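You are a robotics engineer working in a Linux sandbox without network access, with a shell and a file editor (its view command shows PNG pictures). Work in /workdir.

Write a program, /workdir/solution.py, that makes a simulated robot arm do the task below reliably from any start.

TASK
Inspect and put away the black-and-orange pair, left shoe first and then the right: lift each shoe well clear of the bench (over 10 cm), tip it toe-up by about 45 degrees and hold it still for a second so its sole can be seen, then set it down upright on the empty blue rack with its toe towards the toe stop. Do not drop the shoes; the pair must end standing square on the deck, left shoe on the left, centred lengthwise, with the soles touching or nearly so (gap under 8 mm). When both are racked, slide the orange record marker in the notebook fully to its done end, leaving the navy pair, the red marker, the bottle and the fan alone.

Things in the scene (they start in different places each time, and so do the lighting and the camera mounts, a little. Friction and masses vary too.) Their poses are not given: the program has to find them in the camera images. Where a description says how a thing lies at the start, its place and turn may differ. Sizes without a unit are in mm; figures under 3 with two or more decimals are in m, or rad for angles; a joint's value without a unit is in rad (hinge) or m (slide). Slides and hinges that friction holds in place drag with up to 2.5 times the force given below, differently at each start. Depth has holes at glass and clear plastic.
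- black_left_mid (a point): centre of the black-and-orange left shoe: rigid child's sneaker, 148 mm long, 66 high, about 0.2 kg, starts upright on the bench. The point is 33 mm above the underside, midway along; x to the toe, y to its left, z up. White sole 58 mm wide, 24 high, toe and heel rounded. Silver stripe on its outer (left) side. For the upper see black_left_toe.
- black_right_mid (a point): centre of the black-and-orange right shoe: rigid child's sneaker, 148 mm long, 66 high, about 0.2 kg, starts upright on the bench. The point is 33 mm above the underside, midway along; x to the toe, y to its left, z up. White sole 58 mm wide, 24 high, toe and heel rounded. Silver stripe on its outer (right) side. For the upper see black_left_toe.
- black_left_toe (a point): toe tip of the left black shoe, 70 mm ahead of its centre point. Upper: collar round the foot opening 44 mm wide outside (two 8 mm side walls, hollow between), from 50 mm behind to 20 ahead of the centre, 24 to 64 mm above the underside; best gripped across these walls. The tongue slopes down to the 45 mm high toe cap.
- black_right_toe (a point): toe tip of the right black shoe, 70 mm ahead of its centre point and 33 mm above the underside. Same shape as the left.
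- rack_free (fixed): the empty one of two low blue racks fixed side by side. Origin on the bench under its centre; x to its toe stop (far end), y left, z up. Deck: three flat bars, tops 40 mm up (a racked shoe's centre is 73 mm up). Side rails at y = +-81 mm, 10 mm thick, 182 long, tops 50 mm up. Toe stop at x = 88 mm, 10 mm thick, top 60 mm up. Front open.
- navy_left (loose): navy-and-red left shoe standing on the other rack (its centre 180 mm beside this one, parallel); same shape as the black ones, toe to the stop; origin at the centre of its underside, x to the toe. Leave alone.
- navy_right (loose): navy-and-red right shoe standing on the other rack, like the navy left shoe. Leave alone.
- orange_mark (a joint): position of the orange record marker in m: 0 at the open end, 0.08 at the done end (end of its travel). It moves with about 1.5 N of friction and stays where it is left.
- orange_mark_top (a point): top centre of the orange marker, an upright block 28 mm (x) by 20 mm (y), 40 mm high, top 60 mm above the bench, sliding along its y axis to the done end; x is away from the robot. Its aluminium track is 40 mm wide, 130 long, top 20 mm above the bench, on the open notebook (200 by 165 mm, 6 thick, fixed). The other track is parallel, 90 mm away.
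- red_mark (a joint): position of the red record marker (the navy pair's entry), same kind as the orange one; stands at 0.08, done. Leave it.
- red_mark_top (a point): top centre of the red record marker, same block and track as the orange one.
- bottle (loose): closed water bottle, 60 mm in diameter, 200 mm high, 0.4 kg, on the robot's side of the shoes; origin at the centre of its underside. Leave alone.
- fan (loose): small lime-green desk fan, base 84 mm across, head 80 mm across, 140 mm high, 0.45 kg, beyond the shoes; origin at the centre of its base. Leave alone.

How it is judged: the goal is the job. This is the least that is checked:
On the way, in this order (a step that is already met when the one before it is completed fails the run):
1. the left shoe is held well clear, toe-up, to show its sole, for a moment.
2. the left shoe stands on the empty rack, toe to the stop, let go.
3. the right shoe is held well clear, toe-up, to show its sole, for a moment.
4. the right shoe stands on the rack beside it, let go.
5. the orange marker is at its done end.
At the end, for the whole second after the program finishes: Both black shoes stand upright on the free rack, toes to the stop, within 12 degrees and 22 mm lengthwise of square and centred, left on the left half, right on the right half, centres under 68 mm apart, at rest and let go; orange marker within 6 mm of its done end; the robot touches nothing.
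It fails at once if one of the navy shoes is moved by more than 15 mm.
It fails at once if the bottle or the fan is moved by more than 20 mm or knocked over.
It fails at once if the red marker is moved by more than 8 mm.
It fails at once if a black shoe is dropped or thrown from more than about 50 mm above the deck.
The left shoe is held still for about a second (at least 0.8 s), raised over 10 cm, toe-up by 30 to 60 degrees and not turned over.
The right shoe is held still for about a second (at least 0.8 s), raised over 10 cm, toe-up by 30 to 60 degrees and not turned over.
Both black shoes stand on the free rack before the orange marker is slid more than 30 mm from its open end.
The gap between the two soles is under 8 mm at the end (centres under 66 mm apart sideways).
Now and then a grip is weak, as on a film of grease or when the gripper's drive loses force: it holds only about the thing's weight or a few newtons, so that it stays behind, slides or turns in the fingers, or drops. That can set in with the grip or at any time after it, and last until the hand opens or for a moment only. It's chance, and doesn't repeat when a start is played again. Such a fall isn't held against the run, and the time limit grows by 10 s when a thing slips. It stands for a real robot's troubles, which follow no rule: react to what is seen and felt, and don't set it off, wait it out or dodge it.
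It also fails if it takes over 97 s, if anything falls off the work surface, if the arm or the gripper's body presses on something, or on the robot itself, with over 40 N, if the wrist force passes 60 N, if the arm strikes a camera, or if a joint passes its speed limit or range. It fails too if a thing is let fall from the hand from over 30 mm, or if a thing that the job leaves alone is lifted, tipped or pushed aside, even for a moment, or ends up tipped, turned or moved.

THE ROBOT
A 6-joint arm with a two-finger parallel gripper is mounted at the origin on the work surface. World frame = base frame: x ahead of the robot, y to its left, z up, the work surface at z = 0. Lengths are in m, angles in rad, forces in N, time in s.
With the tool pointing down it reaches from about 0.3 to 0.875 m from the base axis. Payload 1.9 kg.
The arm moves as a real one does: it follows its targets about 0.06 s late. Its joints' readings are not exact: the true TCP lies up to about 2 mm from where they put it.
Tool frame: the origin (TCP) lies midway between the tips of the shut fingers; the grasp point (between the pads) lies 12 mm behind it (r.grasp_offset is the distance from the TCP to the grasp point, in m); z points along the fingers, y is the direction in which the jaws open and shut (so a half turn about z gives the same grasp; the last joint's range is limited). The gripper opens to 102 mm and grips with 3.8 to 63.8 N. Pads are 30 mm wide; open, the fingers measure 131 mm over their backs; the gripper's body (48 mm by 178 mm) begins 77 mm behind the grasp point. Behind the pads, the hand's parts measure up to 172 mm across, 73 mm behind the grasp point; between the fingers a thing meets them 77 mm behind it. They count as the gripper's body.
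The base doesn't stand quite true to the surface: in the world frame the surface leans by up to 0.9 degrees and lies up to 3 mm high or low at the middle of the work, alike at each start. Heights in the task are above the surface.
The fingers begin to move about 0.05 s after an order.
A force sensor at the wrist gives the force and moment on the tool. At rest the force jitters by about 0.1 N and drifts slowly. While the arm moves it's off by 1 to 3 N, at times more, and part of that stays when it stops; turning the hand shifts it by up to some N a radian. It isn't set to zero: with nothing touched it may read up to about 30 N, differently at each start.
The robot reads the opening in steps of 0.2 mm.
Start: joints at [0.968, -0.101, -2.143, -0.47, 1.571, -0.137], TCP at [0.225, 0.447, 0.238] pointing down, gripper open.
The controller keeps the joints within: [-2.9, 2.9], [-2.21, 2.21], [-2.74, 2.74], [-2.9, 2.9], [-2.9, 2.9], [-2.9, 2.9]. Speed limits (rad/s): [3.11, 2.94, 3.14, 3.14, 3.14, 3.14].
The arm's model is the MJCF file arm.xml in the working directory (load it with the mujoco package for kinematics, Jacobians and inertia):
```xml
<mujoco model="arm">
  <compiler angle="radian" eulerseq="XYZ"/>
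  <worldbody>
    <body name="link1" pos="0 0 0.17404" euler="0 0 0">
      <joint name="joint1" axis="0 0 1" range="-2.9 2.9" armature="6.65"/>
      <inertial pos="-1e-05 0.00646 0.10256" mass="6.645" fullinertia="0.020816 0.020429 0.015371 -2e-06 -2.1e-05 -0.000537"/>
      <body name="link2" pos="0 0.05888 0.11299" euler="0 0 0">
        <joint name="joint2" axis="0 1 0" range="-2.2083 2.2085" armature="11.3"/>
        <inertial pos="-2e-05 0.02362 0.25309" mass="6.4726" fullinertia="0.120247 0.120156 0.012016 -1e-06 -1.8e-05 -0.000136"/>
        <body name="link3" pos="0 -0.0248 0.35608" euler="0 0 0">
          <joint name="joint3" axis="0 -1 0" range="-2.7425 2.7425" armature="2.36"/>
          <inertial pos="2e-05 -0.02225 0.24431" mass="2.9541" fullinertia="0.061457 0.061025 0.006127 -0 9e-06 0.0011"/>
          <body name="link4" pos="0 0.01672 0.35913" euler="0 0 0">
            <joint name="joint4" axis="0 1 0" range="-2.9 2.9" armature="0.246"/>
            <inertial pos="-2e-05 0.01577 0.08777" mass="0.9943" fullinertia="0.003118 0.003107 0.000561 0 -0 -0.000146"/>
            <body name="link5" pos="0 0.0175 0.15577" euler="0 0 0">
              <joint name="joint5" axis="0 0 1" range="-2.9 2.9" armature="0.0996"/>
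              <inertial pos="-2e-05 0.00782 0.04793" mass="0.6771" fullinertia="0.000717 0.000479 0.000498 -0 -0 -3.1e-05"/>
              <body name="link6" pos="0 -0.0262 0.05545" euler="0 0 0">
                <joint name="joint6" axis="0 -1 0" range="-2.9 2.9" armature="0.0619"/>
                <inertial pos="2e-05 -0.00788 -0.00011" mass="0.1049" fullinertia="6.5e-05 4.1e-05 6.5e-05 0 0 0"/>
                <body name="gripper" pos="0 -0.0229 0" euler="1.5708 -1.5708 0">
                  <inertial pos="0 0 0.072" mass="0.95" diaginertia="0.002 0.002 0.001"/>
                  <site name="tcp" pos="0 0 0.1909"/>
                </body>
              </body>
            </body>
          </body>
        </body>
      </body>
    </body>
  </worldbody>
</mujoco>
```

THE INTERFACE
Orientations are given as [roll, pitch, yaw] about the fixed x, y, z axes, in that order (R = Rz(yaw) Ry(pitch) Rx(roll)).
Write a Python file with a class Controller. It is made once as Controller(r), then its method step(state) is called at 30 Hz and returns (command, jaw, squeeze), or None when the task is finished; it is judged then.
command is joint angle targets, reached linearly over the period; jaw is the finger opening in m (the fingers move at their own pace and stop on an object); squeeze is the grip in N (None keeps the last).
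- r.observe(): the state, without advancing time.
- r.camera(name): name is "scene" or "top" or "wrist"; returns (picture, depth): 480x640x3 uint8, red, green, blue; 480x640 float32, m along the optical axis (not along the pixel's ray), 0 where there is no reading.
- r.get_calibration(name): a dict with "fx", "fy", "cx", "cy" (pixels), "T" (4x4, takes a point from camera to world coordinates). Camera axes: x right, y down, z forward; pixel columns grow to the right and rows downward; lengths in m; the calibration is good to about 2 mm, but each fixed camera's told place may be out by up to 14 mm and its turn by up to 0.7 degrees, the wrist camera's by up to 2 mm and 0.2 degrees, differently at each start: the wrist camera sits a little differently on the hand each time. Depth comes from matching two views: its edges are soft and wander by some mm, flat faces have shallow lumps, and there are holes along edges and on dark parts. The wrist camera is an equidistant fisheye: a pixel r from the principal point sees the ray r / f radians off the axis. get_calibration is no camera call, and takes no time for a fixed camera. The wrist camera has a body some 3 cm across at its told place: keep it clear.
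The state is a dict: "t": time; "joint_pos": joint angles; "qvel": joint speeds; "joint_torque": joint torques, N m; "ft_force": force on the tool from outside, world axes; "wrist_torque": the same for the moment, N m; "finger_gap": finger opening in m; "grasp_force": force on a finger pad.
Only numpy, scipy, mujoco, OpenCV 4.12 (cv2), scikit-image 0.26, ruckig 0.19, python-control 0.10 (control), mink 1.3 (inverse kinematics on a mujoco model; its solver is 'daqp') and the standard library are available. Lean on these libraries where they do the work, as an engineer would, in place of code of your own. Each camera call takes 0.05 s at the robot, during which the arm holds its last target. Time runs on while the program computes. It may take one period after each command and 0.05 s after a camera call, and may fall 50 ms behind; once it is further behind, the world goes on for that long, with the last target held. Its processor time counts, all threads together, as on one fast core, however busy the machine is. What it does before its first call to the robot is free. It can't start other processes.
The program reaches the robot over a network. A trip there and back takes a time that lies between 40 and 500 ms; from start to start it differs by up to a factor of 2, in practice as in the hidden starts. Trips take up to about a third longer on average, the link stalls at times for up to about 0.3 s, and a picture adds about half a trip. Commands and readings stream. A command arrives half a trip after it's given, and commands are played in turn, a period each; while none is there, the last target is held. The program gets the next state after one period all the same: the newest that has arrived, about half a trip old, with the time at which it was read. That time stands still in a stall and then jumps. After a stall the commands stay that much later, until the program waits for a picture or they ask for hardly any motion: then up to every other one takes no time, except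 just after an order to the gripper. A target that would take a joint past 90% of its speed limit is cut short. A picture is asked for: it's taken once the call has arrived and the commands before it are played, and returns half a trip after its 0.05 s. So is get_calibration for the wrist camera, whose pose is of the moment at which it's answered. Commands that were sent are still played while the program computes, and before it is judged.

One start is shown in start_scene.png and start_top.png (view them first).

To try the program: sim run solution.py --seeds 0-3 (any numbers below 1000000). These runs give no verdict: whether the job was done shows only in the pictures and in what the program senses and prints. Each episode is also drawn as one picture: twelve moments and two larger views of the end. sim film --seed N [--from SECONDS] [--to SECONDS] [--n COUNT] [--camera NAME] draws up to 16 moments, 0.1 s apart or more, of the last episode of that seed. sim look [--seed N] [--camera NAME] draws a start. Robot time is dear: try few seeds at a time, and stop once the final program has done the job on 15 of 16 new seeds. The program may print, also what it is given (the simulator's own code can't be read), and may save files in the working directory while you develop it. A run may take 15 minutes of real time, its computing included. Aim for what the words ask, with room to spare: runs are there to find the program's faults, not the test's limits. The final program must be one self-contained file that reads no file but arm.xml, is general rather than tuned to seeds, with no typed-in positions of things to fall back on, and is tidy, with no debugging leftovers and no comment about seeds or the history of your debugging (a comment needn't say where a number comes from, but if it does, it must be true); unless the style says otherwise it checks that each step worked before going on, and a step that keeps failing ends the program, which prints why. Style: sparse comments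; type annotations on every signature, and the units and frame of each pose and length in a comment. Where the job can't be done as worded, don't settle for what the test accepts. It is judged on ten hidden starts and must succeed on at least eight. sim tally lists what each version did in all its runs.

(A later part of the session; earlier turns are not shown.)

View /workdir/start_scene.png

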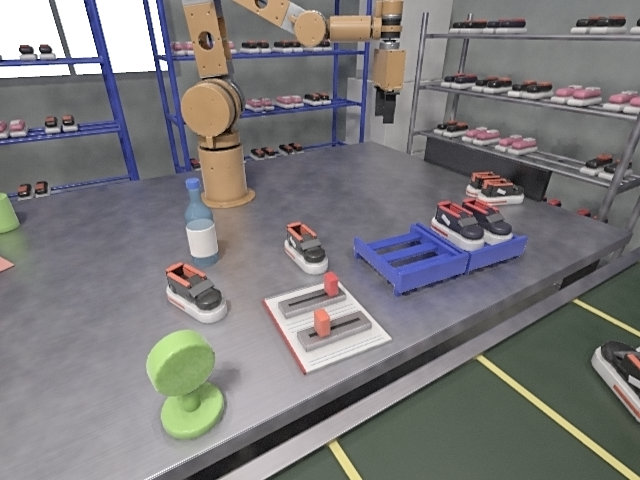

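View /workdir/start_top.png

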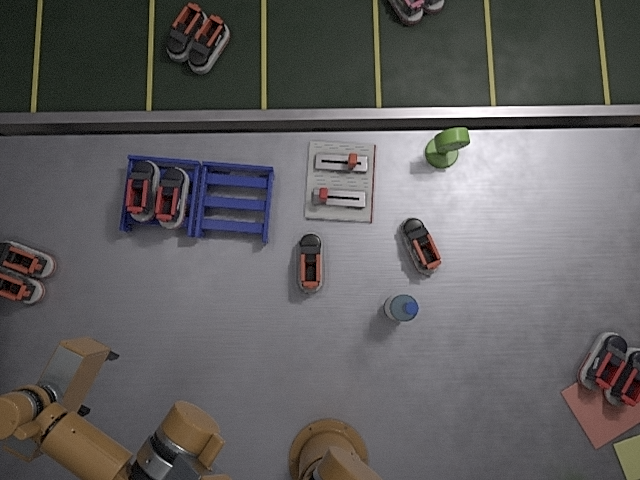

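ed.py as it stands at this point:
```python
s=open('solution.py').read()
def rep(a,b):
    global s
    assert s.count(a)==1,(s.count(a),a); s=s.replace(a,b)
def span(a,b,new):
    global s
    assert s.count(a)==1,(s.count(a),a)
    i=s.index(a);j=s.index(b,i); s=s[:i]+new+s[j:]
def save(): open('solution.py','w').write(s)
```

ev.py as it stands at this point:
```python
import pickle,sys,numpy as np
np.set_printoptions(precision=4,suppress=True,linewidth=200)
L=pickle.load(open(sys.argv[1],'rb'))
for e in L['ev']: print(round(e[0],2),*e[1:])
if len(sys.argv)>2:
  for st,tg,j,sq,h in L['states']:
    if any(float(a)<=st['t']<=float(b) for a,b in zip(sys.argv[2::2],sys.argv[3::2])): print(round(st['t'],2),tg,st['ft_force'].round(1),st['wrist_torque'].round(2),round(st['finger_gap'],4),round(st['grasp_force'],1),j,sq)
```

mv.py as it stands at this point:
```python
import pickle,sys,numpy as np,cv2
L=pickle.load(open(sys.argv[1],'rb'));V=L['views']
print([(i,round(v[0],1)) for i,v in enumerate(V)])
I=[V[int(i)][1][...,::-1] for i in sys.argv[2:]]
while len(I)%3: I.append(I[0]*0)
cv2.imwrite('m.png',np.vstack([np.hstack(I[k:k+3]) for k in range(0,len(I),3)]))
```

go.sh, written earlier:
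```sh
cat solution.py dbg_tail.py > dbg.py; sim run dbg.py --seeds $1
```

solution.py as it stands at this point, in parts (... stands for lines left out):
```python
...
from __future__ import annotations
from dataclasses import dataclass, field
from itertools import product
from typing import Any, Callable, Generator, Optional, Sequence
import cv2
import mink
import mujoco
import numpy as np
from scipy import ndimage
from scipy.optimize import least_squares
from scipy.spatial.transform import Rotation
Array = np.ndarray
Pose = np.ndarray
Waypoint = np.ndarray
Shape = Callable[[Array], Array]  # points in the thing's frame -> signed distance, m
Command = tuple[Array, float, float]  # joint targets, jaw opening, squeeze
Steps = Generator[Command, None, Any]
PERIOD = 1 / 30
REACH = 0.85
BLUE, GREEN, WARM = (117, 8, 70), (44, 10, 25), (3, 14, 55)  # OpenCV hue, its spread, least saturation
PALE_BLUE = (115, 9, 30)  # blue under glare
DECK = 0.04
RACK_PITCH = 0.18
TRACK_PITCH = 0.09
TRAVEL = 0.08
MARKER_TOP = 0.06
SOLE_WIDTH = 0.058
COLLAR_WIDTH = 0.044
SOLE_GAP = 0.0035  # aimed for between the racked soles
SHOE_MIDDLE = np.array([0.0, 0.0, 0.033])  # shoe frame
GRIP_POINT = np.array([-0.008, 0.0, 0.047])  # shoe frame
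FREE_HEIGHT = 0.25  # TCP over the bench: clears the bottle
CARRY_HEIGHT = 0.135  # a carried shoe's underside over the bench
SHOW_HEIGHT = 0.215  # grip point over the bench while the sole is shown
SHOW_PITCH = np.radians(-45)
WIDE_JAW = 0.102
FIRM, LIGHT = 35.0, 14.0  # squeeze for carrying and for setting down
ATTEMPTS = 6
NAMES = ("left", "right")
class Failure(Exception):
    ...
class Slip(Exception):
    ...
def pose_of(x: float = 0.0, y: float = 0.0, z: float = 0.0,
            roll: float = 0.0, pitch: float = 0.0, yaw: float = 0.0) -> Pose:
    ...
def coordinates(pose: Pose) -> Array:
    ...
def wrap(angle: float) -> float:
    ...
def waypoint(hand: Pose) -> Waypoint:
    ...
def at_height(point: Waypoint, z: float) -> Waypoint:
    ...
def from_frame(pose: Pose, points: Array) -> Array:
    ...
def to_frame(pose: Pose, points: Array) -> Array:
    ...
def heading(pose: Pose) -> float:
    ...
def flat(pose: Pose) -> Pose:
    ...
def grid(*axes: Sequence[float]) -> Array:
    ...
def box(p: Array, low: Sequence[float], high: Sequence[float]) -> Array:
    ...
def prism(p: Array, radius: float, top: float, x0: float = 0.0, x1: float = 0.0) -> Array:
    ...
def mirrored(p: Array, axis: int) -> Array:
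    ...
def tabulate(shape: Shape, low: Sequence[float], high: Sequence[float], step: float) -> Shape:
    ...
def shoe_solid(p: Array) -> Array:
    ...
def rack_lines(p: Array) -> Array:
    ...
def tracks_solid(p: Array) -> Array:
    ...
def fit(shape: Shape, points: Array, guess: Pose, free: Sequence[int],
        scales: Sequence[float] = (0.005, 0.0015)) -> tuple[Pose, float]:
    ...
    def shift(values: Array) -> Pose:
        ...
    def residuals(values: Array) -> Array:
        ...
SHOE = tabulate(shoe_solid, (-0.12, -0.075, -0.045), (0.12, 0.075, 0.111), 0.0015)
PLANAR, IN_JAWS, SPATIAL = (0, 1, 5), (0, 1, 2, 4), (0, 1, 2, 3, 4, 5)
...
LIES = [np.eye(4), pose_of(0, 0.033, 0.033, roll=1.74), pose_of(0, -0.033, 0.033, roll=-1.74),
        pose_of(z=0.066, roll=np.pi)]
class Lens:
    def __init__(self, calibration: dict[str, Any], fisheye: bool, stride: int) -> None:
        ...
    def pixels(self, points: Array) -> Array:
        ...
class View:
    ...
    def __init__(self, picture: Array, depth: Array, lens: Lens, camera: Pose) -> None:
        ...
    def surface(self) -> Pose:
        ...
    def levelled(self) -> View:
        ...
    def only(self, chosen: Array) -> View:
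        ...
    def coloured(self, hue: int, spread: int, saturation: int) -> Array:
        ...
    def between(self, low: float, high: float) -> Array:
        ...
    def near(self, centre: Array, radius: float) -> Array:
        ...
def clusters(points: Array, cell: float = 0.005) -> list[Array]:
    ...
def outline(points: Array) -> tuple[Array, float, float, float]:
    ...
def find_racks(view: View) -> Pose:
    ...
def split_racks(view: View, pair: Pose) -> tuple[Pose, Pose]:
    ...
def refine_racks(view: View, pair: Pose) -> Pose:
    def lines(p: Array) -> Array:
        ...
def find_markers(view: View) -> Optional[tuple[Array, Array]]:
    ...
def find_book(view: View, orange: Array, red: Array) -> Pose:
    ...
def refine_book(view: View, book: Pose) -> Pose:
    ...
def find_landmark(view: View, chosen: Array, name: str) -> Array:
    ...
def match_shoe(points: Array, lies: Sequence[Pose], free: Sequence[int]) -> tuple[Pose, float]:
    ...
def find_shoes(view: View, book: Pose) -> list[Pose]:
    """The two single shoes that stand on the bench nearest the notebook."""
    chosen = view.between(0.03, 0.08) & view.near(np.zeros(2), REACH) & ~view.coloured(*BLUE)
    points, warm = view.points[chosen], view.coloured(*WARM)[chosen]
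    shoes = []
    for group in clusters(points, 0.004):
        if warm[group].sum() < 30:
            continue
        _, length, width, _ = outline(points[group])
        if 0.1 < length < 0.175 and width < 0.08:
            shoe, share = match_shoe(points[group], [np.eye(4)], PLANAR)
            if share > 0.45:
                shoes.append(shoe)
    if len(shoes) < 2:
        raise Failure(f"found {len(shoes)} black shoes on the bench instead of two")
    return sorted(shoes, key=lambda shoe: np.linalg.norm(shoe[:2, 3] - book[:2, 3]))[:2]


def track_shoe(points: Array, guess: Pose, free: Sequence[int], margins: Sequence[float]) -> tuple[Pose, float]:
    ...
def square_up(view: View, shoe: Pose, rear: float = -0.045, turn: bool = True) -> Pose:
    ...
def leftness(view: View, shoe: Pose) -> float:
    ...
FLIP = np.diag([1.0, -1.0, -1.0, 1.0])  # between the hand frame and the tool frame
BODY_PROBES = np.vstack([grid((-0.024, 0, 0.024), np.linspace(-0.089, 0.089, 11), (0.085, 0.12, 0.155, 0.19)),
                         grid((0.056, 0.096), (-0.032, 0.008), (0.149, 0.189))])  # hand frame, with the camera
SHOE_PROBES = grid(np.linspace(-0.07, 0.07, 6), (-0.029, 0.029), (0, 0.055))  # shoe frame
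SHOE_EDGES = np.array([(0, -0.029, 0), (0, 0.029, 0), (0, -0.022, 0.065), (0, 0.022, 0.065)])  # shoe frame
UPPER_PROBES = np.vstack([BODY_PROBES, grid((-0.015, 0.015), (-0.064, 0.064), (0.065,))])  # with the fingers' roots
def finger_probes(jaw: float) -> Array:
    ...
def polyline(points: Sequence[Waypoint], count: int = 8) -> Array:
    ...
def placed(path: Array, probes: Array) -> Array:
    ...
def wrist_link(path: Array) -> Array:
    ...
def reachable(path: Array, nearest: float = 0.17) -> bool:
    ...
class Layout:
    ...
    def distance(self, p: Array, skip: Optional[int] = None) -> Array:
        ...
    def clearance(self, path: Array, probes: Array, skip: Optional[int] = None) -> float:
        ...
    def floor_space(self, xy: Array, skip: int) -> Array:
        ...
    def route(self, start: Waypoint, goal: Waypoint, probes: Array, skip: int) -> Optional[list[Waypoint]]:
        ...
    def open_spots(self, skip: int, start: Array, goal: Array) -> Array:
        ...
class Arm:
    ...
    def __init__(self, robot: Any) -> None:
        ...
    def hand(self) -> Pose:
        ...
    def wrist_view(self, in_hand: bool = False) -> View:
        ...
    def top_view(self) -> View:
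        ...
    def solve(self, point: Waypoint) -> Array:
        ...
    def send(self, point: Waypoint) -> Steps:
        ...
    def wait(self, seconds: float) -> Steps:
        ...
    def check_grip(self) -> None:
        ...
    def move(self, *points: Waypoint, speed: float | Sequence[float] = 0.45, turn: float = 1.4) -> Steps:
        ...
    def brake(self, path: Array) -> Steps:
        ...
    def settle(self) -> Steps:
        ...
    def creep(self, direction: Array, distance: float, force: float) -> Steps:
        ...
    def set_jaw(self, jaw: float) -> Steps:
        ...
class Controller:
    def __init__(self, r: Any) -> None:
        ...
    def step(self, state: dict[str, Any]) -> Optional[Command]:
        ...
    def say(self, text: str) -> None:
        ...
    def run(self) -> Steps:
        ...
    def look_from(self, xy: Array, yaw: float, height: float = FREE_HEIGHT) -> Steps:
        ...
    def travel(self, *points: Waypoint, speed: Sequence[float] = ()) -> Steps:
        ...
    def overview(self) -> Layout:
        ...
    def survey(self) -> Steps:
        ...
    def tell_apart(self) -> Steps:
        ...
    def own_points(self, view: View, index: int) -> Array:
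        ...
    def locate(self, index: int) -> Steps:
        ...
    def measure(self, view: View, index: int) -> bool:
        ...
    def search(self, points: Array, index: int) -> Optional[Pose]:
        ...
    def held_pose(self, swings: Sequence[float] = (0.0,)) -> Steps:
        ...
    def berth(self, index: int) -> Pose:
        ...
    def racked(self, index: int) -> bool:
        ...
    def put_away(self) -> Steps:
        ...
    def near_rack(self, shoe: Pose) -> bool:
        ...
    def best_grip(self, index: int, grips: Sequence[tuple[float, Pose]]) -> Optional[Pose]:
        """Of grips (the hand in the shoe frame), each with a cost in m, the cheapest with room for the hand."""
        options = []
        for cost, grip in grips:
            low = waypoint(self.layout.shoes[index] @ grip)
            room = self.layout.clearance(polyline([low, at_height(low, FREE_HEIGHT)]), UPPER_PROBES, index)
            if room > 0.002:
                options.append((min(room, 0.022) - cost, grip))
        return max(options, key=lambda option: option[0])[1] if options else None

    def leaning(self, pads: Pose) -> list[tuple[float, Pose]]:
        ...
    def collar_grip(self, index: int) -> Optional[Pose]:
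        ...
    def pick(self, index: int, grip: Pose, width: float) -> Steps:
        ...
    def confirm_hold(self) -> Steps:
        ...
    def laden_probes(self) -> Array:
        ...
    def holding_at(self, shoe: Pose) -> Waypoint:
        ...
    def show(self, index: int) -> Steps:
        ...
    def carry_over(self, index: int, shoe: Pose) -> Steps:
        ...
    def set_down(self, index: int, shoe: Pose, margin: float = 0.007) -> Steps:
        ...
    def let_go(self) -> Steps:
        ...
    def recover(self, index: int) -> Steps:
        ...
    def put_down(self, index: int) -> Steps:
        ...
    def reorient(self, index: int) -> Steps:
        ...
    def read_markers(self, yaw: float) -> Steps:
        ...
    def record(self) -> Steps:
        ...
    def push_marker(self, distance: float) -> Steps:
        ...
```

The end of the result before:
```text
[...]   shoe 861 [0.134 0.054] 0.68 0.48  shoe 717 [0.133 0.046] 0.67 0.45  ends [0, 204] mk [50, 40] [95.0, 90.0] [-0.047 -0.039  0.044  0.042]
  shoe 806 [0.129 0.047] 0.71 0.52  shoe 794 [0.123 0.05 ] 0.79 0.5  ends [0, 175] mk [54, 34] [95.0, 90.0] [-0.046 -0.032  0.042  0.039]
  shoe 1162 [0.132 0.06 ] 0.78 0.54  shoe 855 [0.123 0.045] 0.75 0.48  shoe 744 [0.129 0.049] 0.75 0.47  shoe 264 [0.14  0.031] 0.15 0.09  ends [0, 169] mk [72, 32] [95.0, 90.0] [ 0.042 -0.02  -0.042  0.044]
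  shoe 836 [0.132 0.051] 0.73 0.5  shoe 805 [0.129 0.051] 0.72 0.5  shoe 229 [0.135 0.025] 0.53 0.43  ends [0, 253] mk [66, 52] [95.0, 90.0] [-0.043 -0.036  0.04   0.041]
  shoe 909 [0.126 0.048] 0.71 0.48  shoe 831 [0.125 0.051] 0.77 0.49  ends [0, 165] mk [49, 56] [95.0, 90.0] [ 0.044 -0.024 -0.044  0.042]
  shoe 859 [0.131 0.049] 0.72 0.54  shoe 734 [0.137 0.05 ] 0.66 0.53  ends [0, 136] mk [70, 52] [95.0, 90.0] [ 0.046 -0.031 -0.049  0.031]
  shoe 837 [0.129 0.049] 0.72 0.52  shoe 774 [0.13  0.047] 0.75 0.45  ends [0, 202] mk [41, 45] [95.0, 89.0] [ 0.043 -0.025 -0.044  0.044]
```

```bash
cd /workdir; cat > e4.py <<'E'
from ed import *
rep("0.1 < length < 0.175","0.085 < length < 0.175")
rep('''            low = waypoint(self.layout.shoes[index] @ grip)
            room = self.layout.clearance(polyline([low, at_height(low, FREE_HEIGHT)]), UPPER_PROBES, index)
''','''            low, near = (waypoint(self.layout.shoes[index] @ grip @ pose_of(z=z)) for z in (0, 0.04))
            path = polyline([at_height(near, 0.2), near, low, at_height(low, 0.2)], 5)
            room = self.layout.clearance(path, UPPER_PROBES, index)
''')
save()
E
python e4.py; sh go.sh 0,19,4,5 | tee o.txt; for f in $(grep -o 'data/r.*pkl' o.txt); do echo $f; python ev.py $f | grep -E '< (berth|read)|leftn' | cut -c1-90; done
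```

```text
seed 0: ran (52.41 s, 0.17 s of it while the program computed)
  peaks (forces smoothed over 0.04 s; joint_speed as a share of its limit): {'wrist_N': 12.02, 'joint_speed': 0.65}
  printed:
     23.8 s  the left shoe is racked
     42.7 s  the right shoe is racked
     51.0 s  done
    data/r_7171205.pkl
seed 19: ran (50.89 s, 0.38 s of it while the program computed)
  peaks (forces smoothed over 0.04 s; joint_speed as a share of its limit): {'wrist_N': 16.76, 'joint_speed': 0.69}
  printed:
     23.7 s  the left shoe is racked
     41.4 s  the right shoe is racked
     49.5 s  done
    data/r_7174980.pkl
seed 4: ran (54.84 s, 0.28 s of it while the program computed)
  peaks (forces smoothed over 0.04 s; joint_speed as a share of its limit): {'wrist_N': 11.35, 'joint_speed': 0.62}
  printed:
     10.1 s  left shoe: the grip has lost its force
     10.4 s  left shoe: the shoe has left the fingers
     28.5 s  the left shoe is racked
     45.5 s  the right shoe is racked
     53.4 s  done
    data/r_7190636.pkl
seed 5: ran (49.48 s, 0.37 s of it while the program computed)
  peaks (forces smoothed over 0.04 s; joint_speed as a share of its limit): {'wrist_N': 11.43, 'joint_speed': 0.69}
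  printed:
     20.4 s  the left shoe is racked
     38.0 s  the right shoe is racked
     48.0 s  done
    data/r_7169633.pkl
seed 0 drawn, picture: /workdir/pics/film_34_0.png
seed 4 drawn, picture: /workdir/pics/film_34_4.png
seed 5 drawn, picture: /workdir/pics/film_34_5.png
seed 19 drawn, picture: /workdir/pics/film_34_19.png
4 run
data/r_7171205.pkl
4.72 leftness 0.9642079308002568
4.72 leftness 0.0
6.09 leftness 0.0
6.09 leftness -0.8794601392313908
7.42 < berth err [ 0.0911 -0.6295 -0.0401  0.      0.     -0.2802]
23.76 < berth err [-0.0016  0.0014 -0.0006  0.      0.      0.0009]
26.47 < berth err [-0.0284 -0.7223 -0.0403  0.      0.      0.4186]
42.7 < berth err [-0.001   0.0007 -0.0006  0.      0.      0.006 ]
44.54 < read_markers (np.float64(0.07019018544736971), array([0.5891, 0.0407, 0.25  , 0.  
51.01 < read_markers (np.float64(-0.0015344534590171072), array([0.5858, 0.0314, 0.25  , 0
data/r_7174980.pkl
4.53 leftness 1.0
4.53 leftness 0.0
6.33 leftness -1.0
8.18 < berth err [ 0.1002 -0.6182 -0.0398  0.      0.      0.7797]
23.68 < berth err [ 0.0009  0.0012  0.0002  0.      0.     -0.0023]
25.71 < berth err [-0.0837 -0.4381 -0.0397  0.      0.     -0.4369]
41.35 < berth err [ 0.0009  0.0012  0.0001  0.      0.     -0.0022]
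43.23 < read_markers (np.float64(0.06399399309965753), array([ 0.5417, -0.1121,  0.25  ,  
49.49 < read_markers (np.float64(-0.00030017843092561974), array([ 0.5357, -0.0927,  0.25 
data/r_7190636.pkl
3.88 leftness 0.0
3.88 leftness 1.0
5.51 leftness -1.0
5.51 leftness 0.0
7.17 < berth err [-0.0717 -0.4105 -0.0397  0.      0.      0.3967]
12.97 < berth err [-0.0743 -0.4075 -0.0398  0.      0.      0.4022]
28.54 < berth err [-0.0004  0.0008  0.0002  0.      0.      0.0025]
30.04 < berth err [-0.0883 -0.2111 -0.0397  0.      0.     -0.7664]
45.49 < berth err [-0.      0.0007  0.0001  0.      0.      0.0023]
46.88 < read_markers (np.float64(0.0591064387674998), array([ 0.5942, -0.0249,  0.25  ,  0
53.42 < read_markers (np.float64(-0.0006524801507618028), array([ 0.5913, -0.0278,  0.25  
data/r_7169633.pkl
4.01 leftness 1.0
4.01 leftness 0.0
5.35 leftness 0.0
5.35 leftness -0.9780296396710061
6.83 < berth err [ 0.0491 -0.2728 -0.0394  0.      0.     -0.4885]
20.38 < berth err [ 0.0003 -0.0001  0.0009  0.      0.     -0.0012]
22.66 < berth err [ 0.0066 -0.6022 -0.0396  0.      0.     -0.7428]
37.98 < berth err [ 0.0003  0.0002  0.0008  0.      0.     -0.0031]
39.89 < read_markers (np.float64(0.07100358996269072), array([ 0.5729, -0.1137,  0.25  ,  
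48.04 < read_markers (np.float64(-0.00045045636233616987), array([ 0.5686, -0.1109,  0.25
```

```bash
cd /workdir; python ev.py data/r_7190636.pkl 9.3 11 | grep -v '^[0-9.]* [<>a-z]' | cut -c1-140; python mv.py data/r_7174980.pkl 3 4 7 12 -3 -1
```

View /workdir/pics/film_34_19.png

View /workdir/m.png

```text
9.31 [ 0.4617 -0.2103  0.0362  0.      0.      0.3259] [-6.7  1.  -0.2] [-0.08  0.12 -0.08] 0.0439 17.7 0.0 35.0
9.34 [ 0.4617 -0.2103  0.0368  0.      0.      0.3259] [-6.6  0.9 -0.4] [-0.09  0.12 -0.08] 0.0439 13.2 0.0 35.0
9.38 [ 0.4617 -0.2103  0.0378  0.      0.      0.3259] [-6.6  1.  -0.5] [-0.1   0.1  -0.08] 0.0439 12.3 0.0 35.0
9.41 [ 0.4617 -0.2103  0.0392  0.      0.      0.3259] [-6.6  1.2 -0.7] [-0.09  0.11 -0.08] 0.0439 12.1 0.0 35.0
9.44 [ 0.4617 -0.2103  0.0412  0.      0.      0.3259] [-6.7  1.1 -1. ] [-0.1   0.13 -0.09] 0.0439 12.1 0.0 35.0
9.47 [ 0.4617 -0.2103  0.0437  0.      0.      0.3259] [-6.1  1.2 -0.4] [-0.09  0.06 -0.08] 0.0439 12.1 0.0 35.0
9.51 [ 0.4617 -0.2103  0.0469  0.      0.      0.3259] [-6.4  0.9 -1.4] [-0.09  0.06 -0.08] 0.0439 12.1 0.0 35.0
9.54 [ 0.4617 -0.2103  0.0508  0.      0.      0.3259] [-6.7  1.3 -2.4] [ 0.02  0.14 -0.07] 0.0439 12.1 0.0 35.0
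9.57 [ 0.4617 -0.2103  0.0555  0.      0.      0.3259] [-6.8  1.3 -2.8] [ 0.02  0.18 -0.07] 0.0439 12.1 0.0 35.0
9.61 [ 0.4617 -0.2103  0.0609  0.      0.      0.3259] [-6.4  0.9 -3.9] [ 0.04  0.16 -0.08] 0.0439 12.1 0.0 35.0
9.64 [ 0.4617 -0.2103  0.0671  0.      0.      0.3259] [-5.9  1.8 -3. ] [ 0.02  0.16 -0.07] 0.0439 12.1 0.0 35.0
9.68 [ 0.4617 -0.2103  0.074   0.      0.      0.3259] [-6.6  1.2 -2.8] [ 0.01  0.16 -0.08] 0.0439 12.1 0.0 35.0
9.71 [ 0.4617 -0.2103  0.0815  0.      0.      0.3259] [-6.9  1.3 -1.7] [-0.    0.16 -0.09] 0.0439 12.1 0.0 35.0
9.74 [ 0.4617 -0.2103  0.0893  0.      0.      0.3259] [-6.6  0.5 -2.3] [-0.01  0.14 -0.08] 0.0439 12.1 0.0 35.0
9.78 [ 0.4617 -0.2103  0.0975  0.      0.      0.3259] [-6.8  0.9 -2.1] [ 0.02  0.15 -0.07] 0.0439 12.1 0.0 35.0
9.81 [ 0.4617 -0.2103  0.1058  0.      0.      0.3259] [-6.5  0.7 -3.4] [ 0.08  0.18 -0.08] 0.0439 12.1 0.0 35.0
9.84 [ 0.4617 -0.2103  0.1141  0.      0.      0.3259] [-6.8  0.2 -2.9] [-0.08  0.16 -0.09] 0.0426 10.7 0.0 35.0
9.88 [ 0.4617 -0.2103  0.1215  0.      0.      0.3259] [-7.9  0.9 -1.7] [ 0.14  0.13 -0.08] 0.0236 0.0 0.0 35.0
9.91 [ 0.4617 -0.2103  0.1279  0.      0.      0.3259] [-8.9  1.  -1.6] [ 0.08  0.18 -0.07] 0.0118 0.0 0.0 35.0
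9.94 [ 0.4617 -0.2103  0.1333  0.      0.      0.3259] [-5.9  0.6 -1.6] [ 0.07  0.18 -0.07] 0.0059 0.0 0.0 35.0
9.97 [ 0.4617 -0.2103  0.1377  0.      0.      0.3259] [-8.1 -0.  -0.5] [ 0.08  0.16 -0.08] 0.0029 0.0 0.0 35.0
10.01 [ 0.4617 -0.2103  0.141   0.      0.      0.3259] [-7.3  0.6 -0.8] [ 0.06  0.19 -0.07] 0.0015 0.0 0.0 35.0
10.04 [ 0.4617 -0.2103  0.1435  0.      0.      0.3259] [-10.    0.2  -3.3] [ 0.08  0.19 -0.07] 0.0008 0.0 0.0 35.0
10.07 [ 0.4617 -0.2103  0.1451  0.      0.      0.3259] [-8.9  0.3 -1.3] [ 0.07  0.19 -0.07] 0.0004 0.0 0.0 35.0
10.11 [ 0.4617 -0.2103  0.1459  0.      0.      0.3259] [-8.4  1.3 -1.8] [ 0.06  0.19 -0.08] 0.0004 0.0 0.0 35.0
10.14 [ 0.4617 -0.2103  0.1459  0.      0.      0.3259] [-6.8  1.9 -0.3] [ 0.06  0.19 -0.07] 0.0004 0.0 0.0 35.0
10.18 [ 0.4617 -0.2103  0.1459  0.      0.      0.3259] [-7.2  1.3 -0.1] [ 0.08  0.18 -0.07] 0.0004 0.0 0.0 35.0
10.21 [ 0.4617 -0.2103  0.1457  0.      0.      0.3259] [-6.2  3.  -0.5] [ 0.07  0.18 -0.08] 0.0004 0.0 0.0 35.0
10.24 [ 0.4617 -0.2103  0.1454  0.      0.      0.3259] [-6.6  2.4 -1.4] [ 0.07  0.2  -0.08] 0.0004 0.0 0.0 35.0
10.28 [ 0.4617 -0.2103  0.1449  0.      0.      0.3259] [-7.1  1.5 -1.3] [ 0.06  0.2  -0.08] 0.0004 0.0 0.0 35.0
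10.31 [ 0.4617 -0.2103  0.1444  0.      0.      0.3259] [-6.9  1.2 -1.7] [ 0.05  0.2  -0.08] 0.0004 0.0 0.0 35.0
10.34 [ 0.4617 -0.2103  0.1439  0.      0.      0.3259] [-7.1  1.3 -2.4] [ 0.06  0.2  -0.09] 0.0004 0.0 0.0 35.0
10.38 [ 0.4617 -0.2103  0.1435  0.      0.      0.3259] [-7.2  1.6 -2.8] [ 0.06  0.19 -0.08] 0.0004 0.0 0.0 35.0
10.41 [ 0.4617 -0.2103  0.1434  0.      0.      0.3259] [-7.5  1.8 -2.7] [ 0.05  0.19 -0.07] 0.0004 0.0 0.0 35.0
10.44 [ 0.4617 -0.2103  0.1434  0.      0.      0.3259] [-7.1  1.9 -2.3] [ 0.06  0.19 -0.09] 0.0004 0.0 0.052 35.0
10.47 [ 0.4617 -0.2103  0.1434  0.      0.      0.3259] [-7.1  1.4 -2.2] [ 0.07  0.19 -0.08] 0.0004 0.0 0.052 35.0
10.51 [ 0.4617 -0.2103  0.1434  0.      0.      0.3259] [-7.3  1.4 -2.5] [ 0.05  0.18 -0.08] 0.0004 0.0 0.052 35.0
10.54 [ 0.4617 -0.2103  0.1434  0.      0.      0.3259] [-7.3  1.6 -2.1] [ 0.06  0.18 -0.08] 0.0004 0.0 0.052 35.0
10.57 [ 0.4617 -0.2103  0.1434  0.      0.      0.3259] [-6.9  1.6 -2.2] [ 0.06  0.17 -0.07] 0.0004 0.0 0.052 35.0
10.61 [ 0.4617 -0.2103  0.1434  0.      0.      0.3259] [-7.   1.8 -2. ] [ 0.07  0.18 -0.08] 0.0027 0.0 0.052 35.0
10.64 [ 0.4617 -0.2103  0.1434  0.      0.      0.3259] [-7.   1.5 -1.9] [ 0.07  0.18 -0.07] 0.0087 0.0 0.052 35.0
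10.68 [ 0.4617 -0.2103  0.1434  0.      0.      0.3259] [-7.   1.6 -1.7] [ 0.07  0.18 -0.08] 0.0167 0.0 0.052 35.0
10.71 [ 0.4617 -0.2103  0.1434  0.      0.      0.3259] [-6.9  1.6 -2. ] [ 0.06  0.18 -0.09] 0.0258 0.0 0.052 35.0
10.74 [ 0.4617 -0.2103  0.1434  0.      0.      0.3259] [-7.1  1.2 -2.2] [ 0.06  0.2  -0.08] 0.0353 0.0 0.052 35.0
10.78 [ 0.4617 -0.2103  0.1434  0.      0.      0.3259] [-7.1  1.3 -2.3] [ 0.06  0.2  -0.07] 0.0437 0.0 0.052 35.0
10.81 [ 0.4617 -0.2103  0.1434  0.      0.      0.3259] [-6.9  1.3 -2.2] [ 0.07  0.19 -0.08] 0.0479 0.0 0.052 35.0
10.84 [ 0.4617 -0.2103  0.1434  0.      0.      0.3259] [-7.   1.4 -2. ] [ 0.07  0.19 -0.09] 0.05 0.0 0.052 35.0
10.88 [ 0.4617 -0.2103  0.1434  0.      0.      0.3259] [-7.2  1.6 -1.9] [ 0.08  0.17 -0.08] 0.0509 0.0 0.052 35.0
10.91 [ 0.4617 -0.2103  0.1434  0.      0.      0.3259] [-7.2  1.7 -1.8] [ 0.07  0.18 -0.09] 0.0515 0.0 0.052 35.0
10.94 [ 0.4617 -0.2103  0.1434  0.      0.      0.3259] [-6.9  1.9 -1.8] [ 0.07  0.18 -0.08] 0.0517 0.0 0.052 35.0
10.97 [ 0.4617 -0.2103  0.1435  0.      0.      0.3259] [-6.9  1.9 -1.8] [ 0.07  0.19 -0.08] 0.0519 0.0 0.052 35.0
[(0, 0), (1, 0.2), (2, 2.4), (3, 4.5), (4, 6.3), (5, 8.2), (6, 11.7), (7, 13.6), (8, 14.8), (9, 19.6), (10, 23.7), (11, 25.7), (12, 29.5), (13, 32.8), (14, 34.0), (15, 36.9), (16, 41.4), (17, 43.2), (18, 49.5)]
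```

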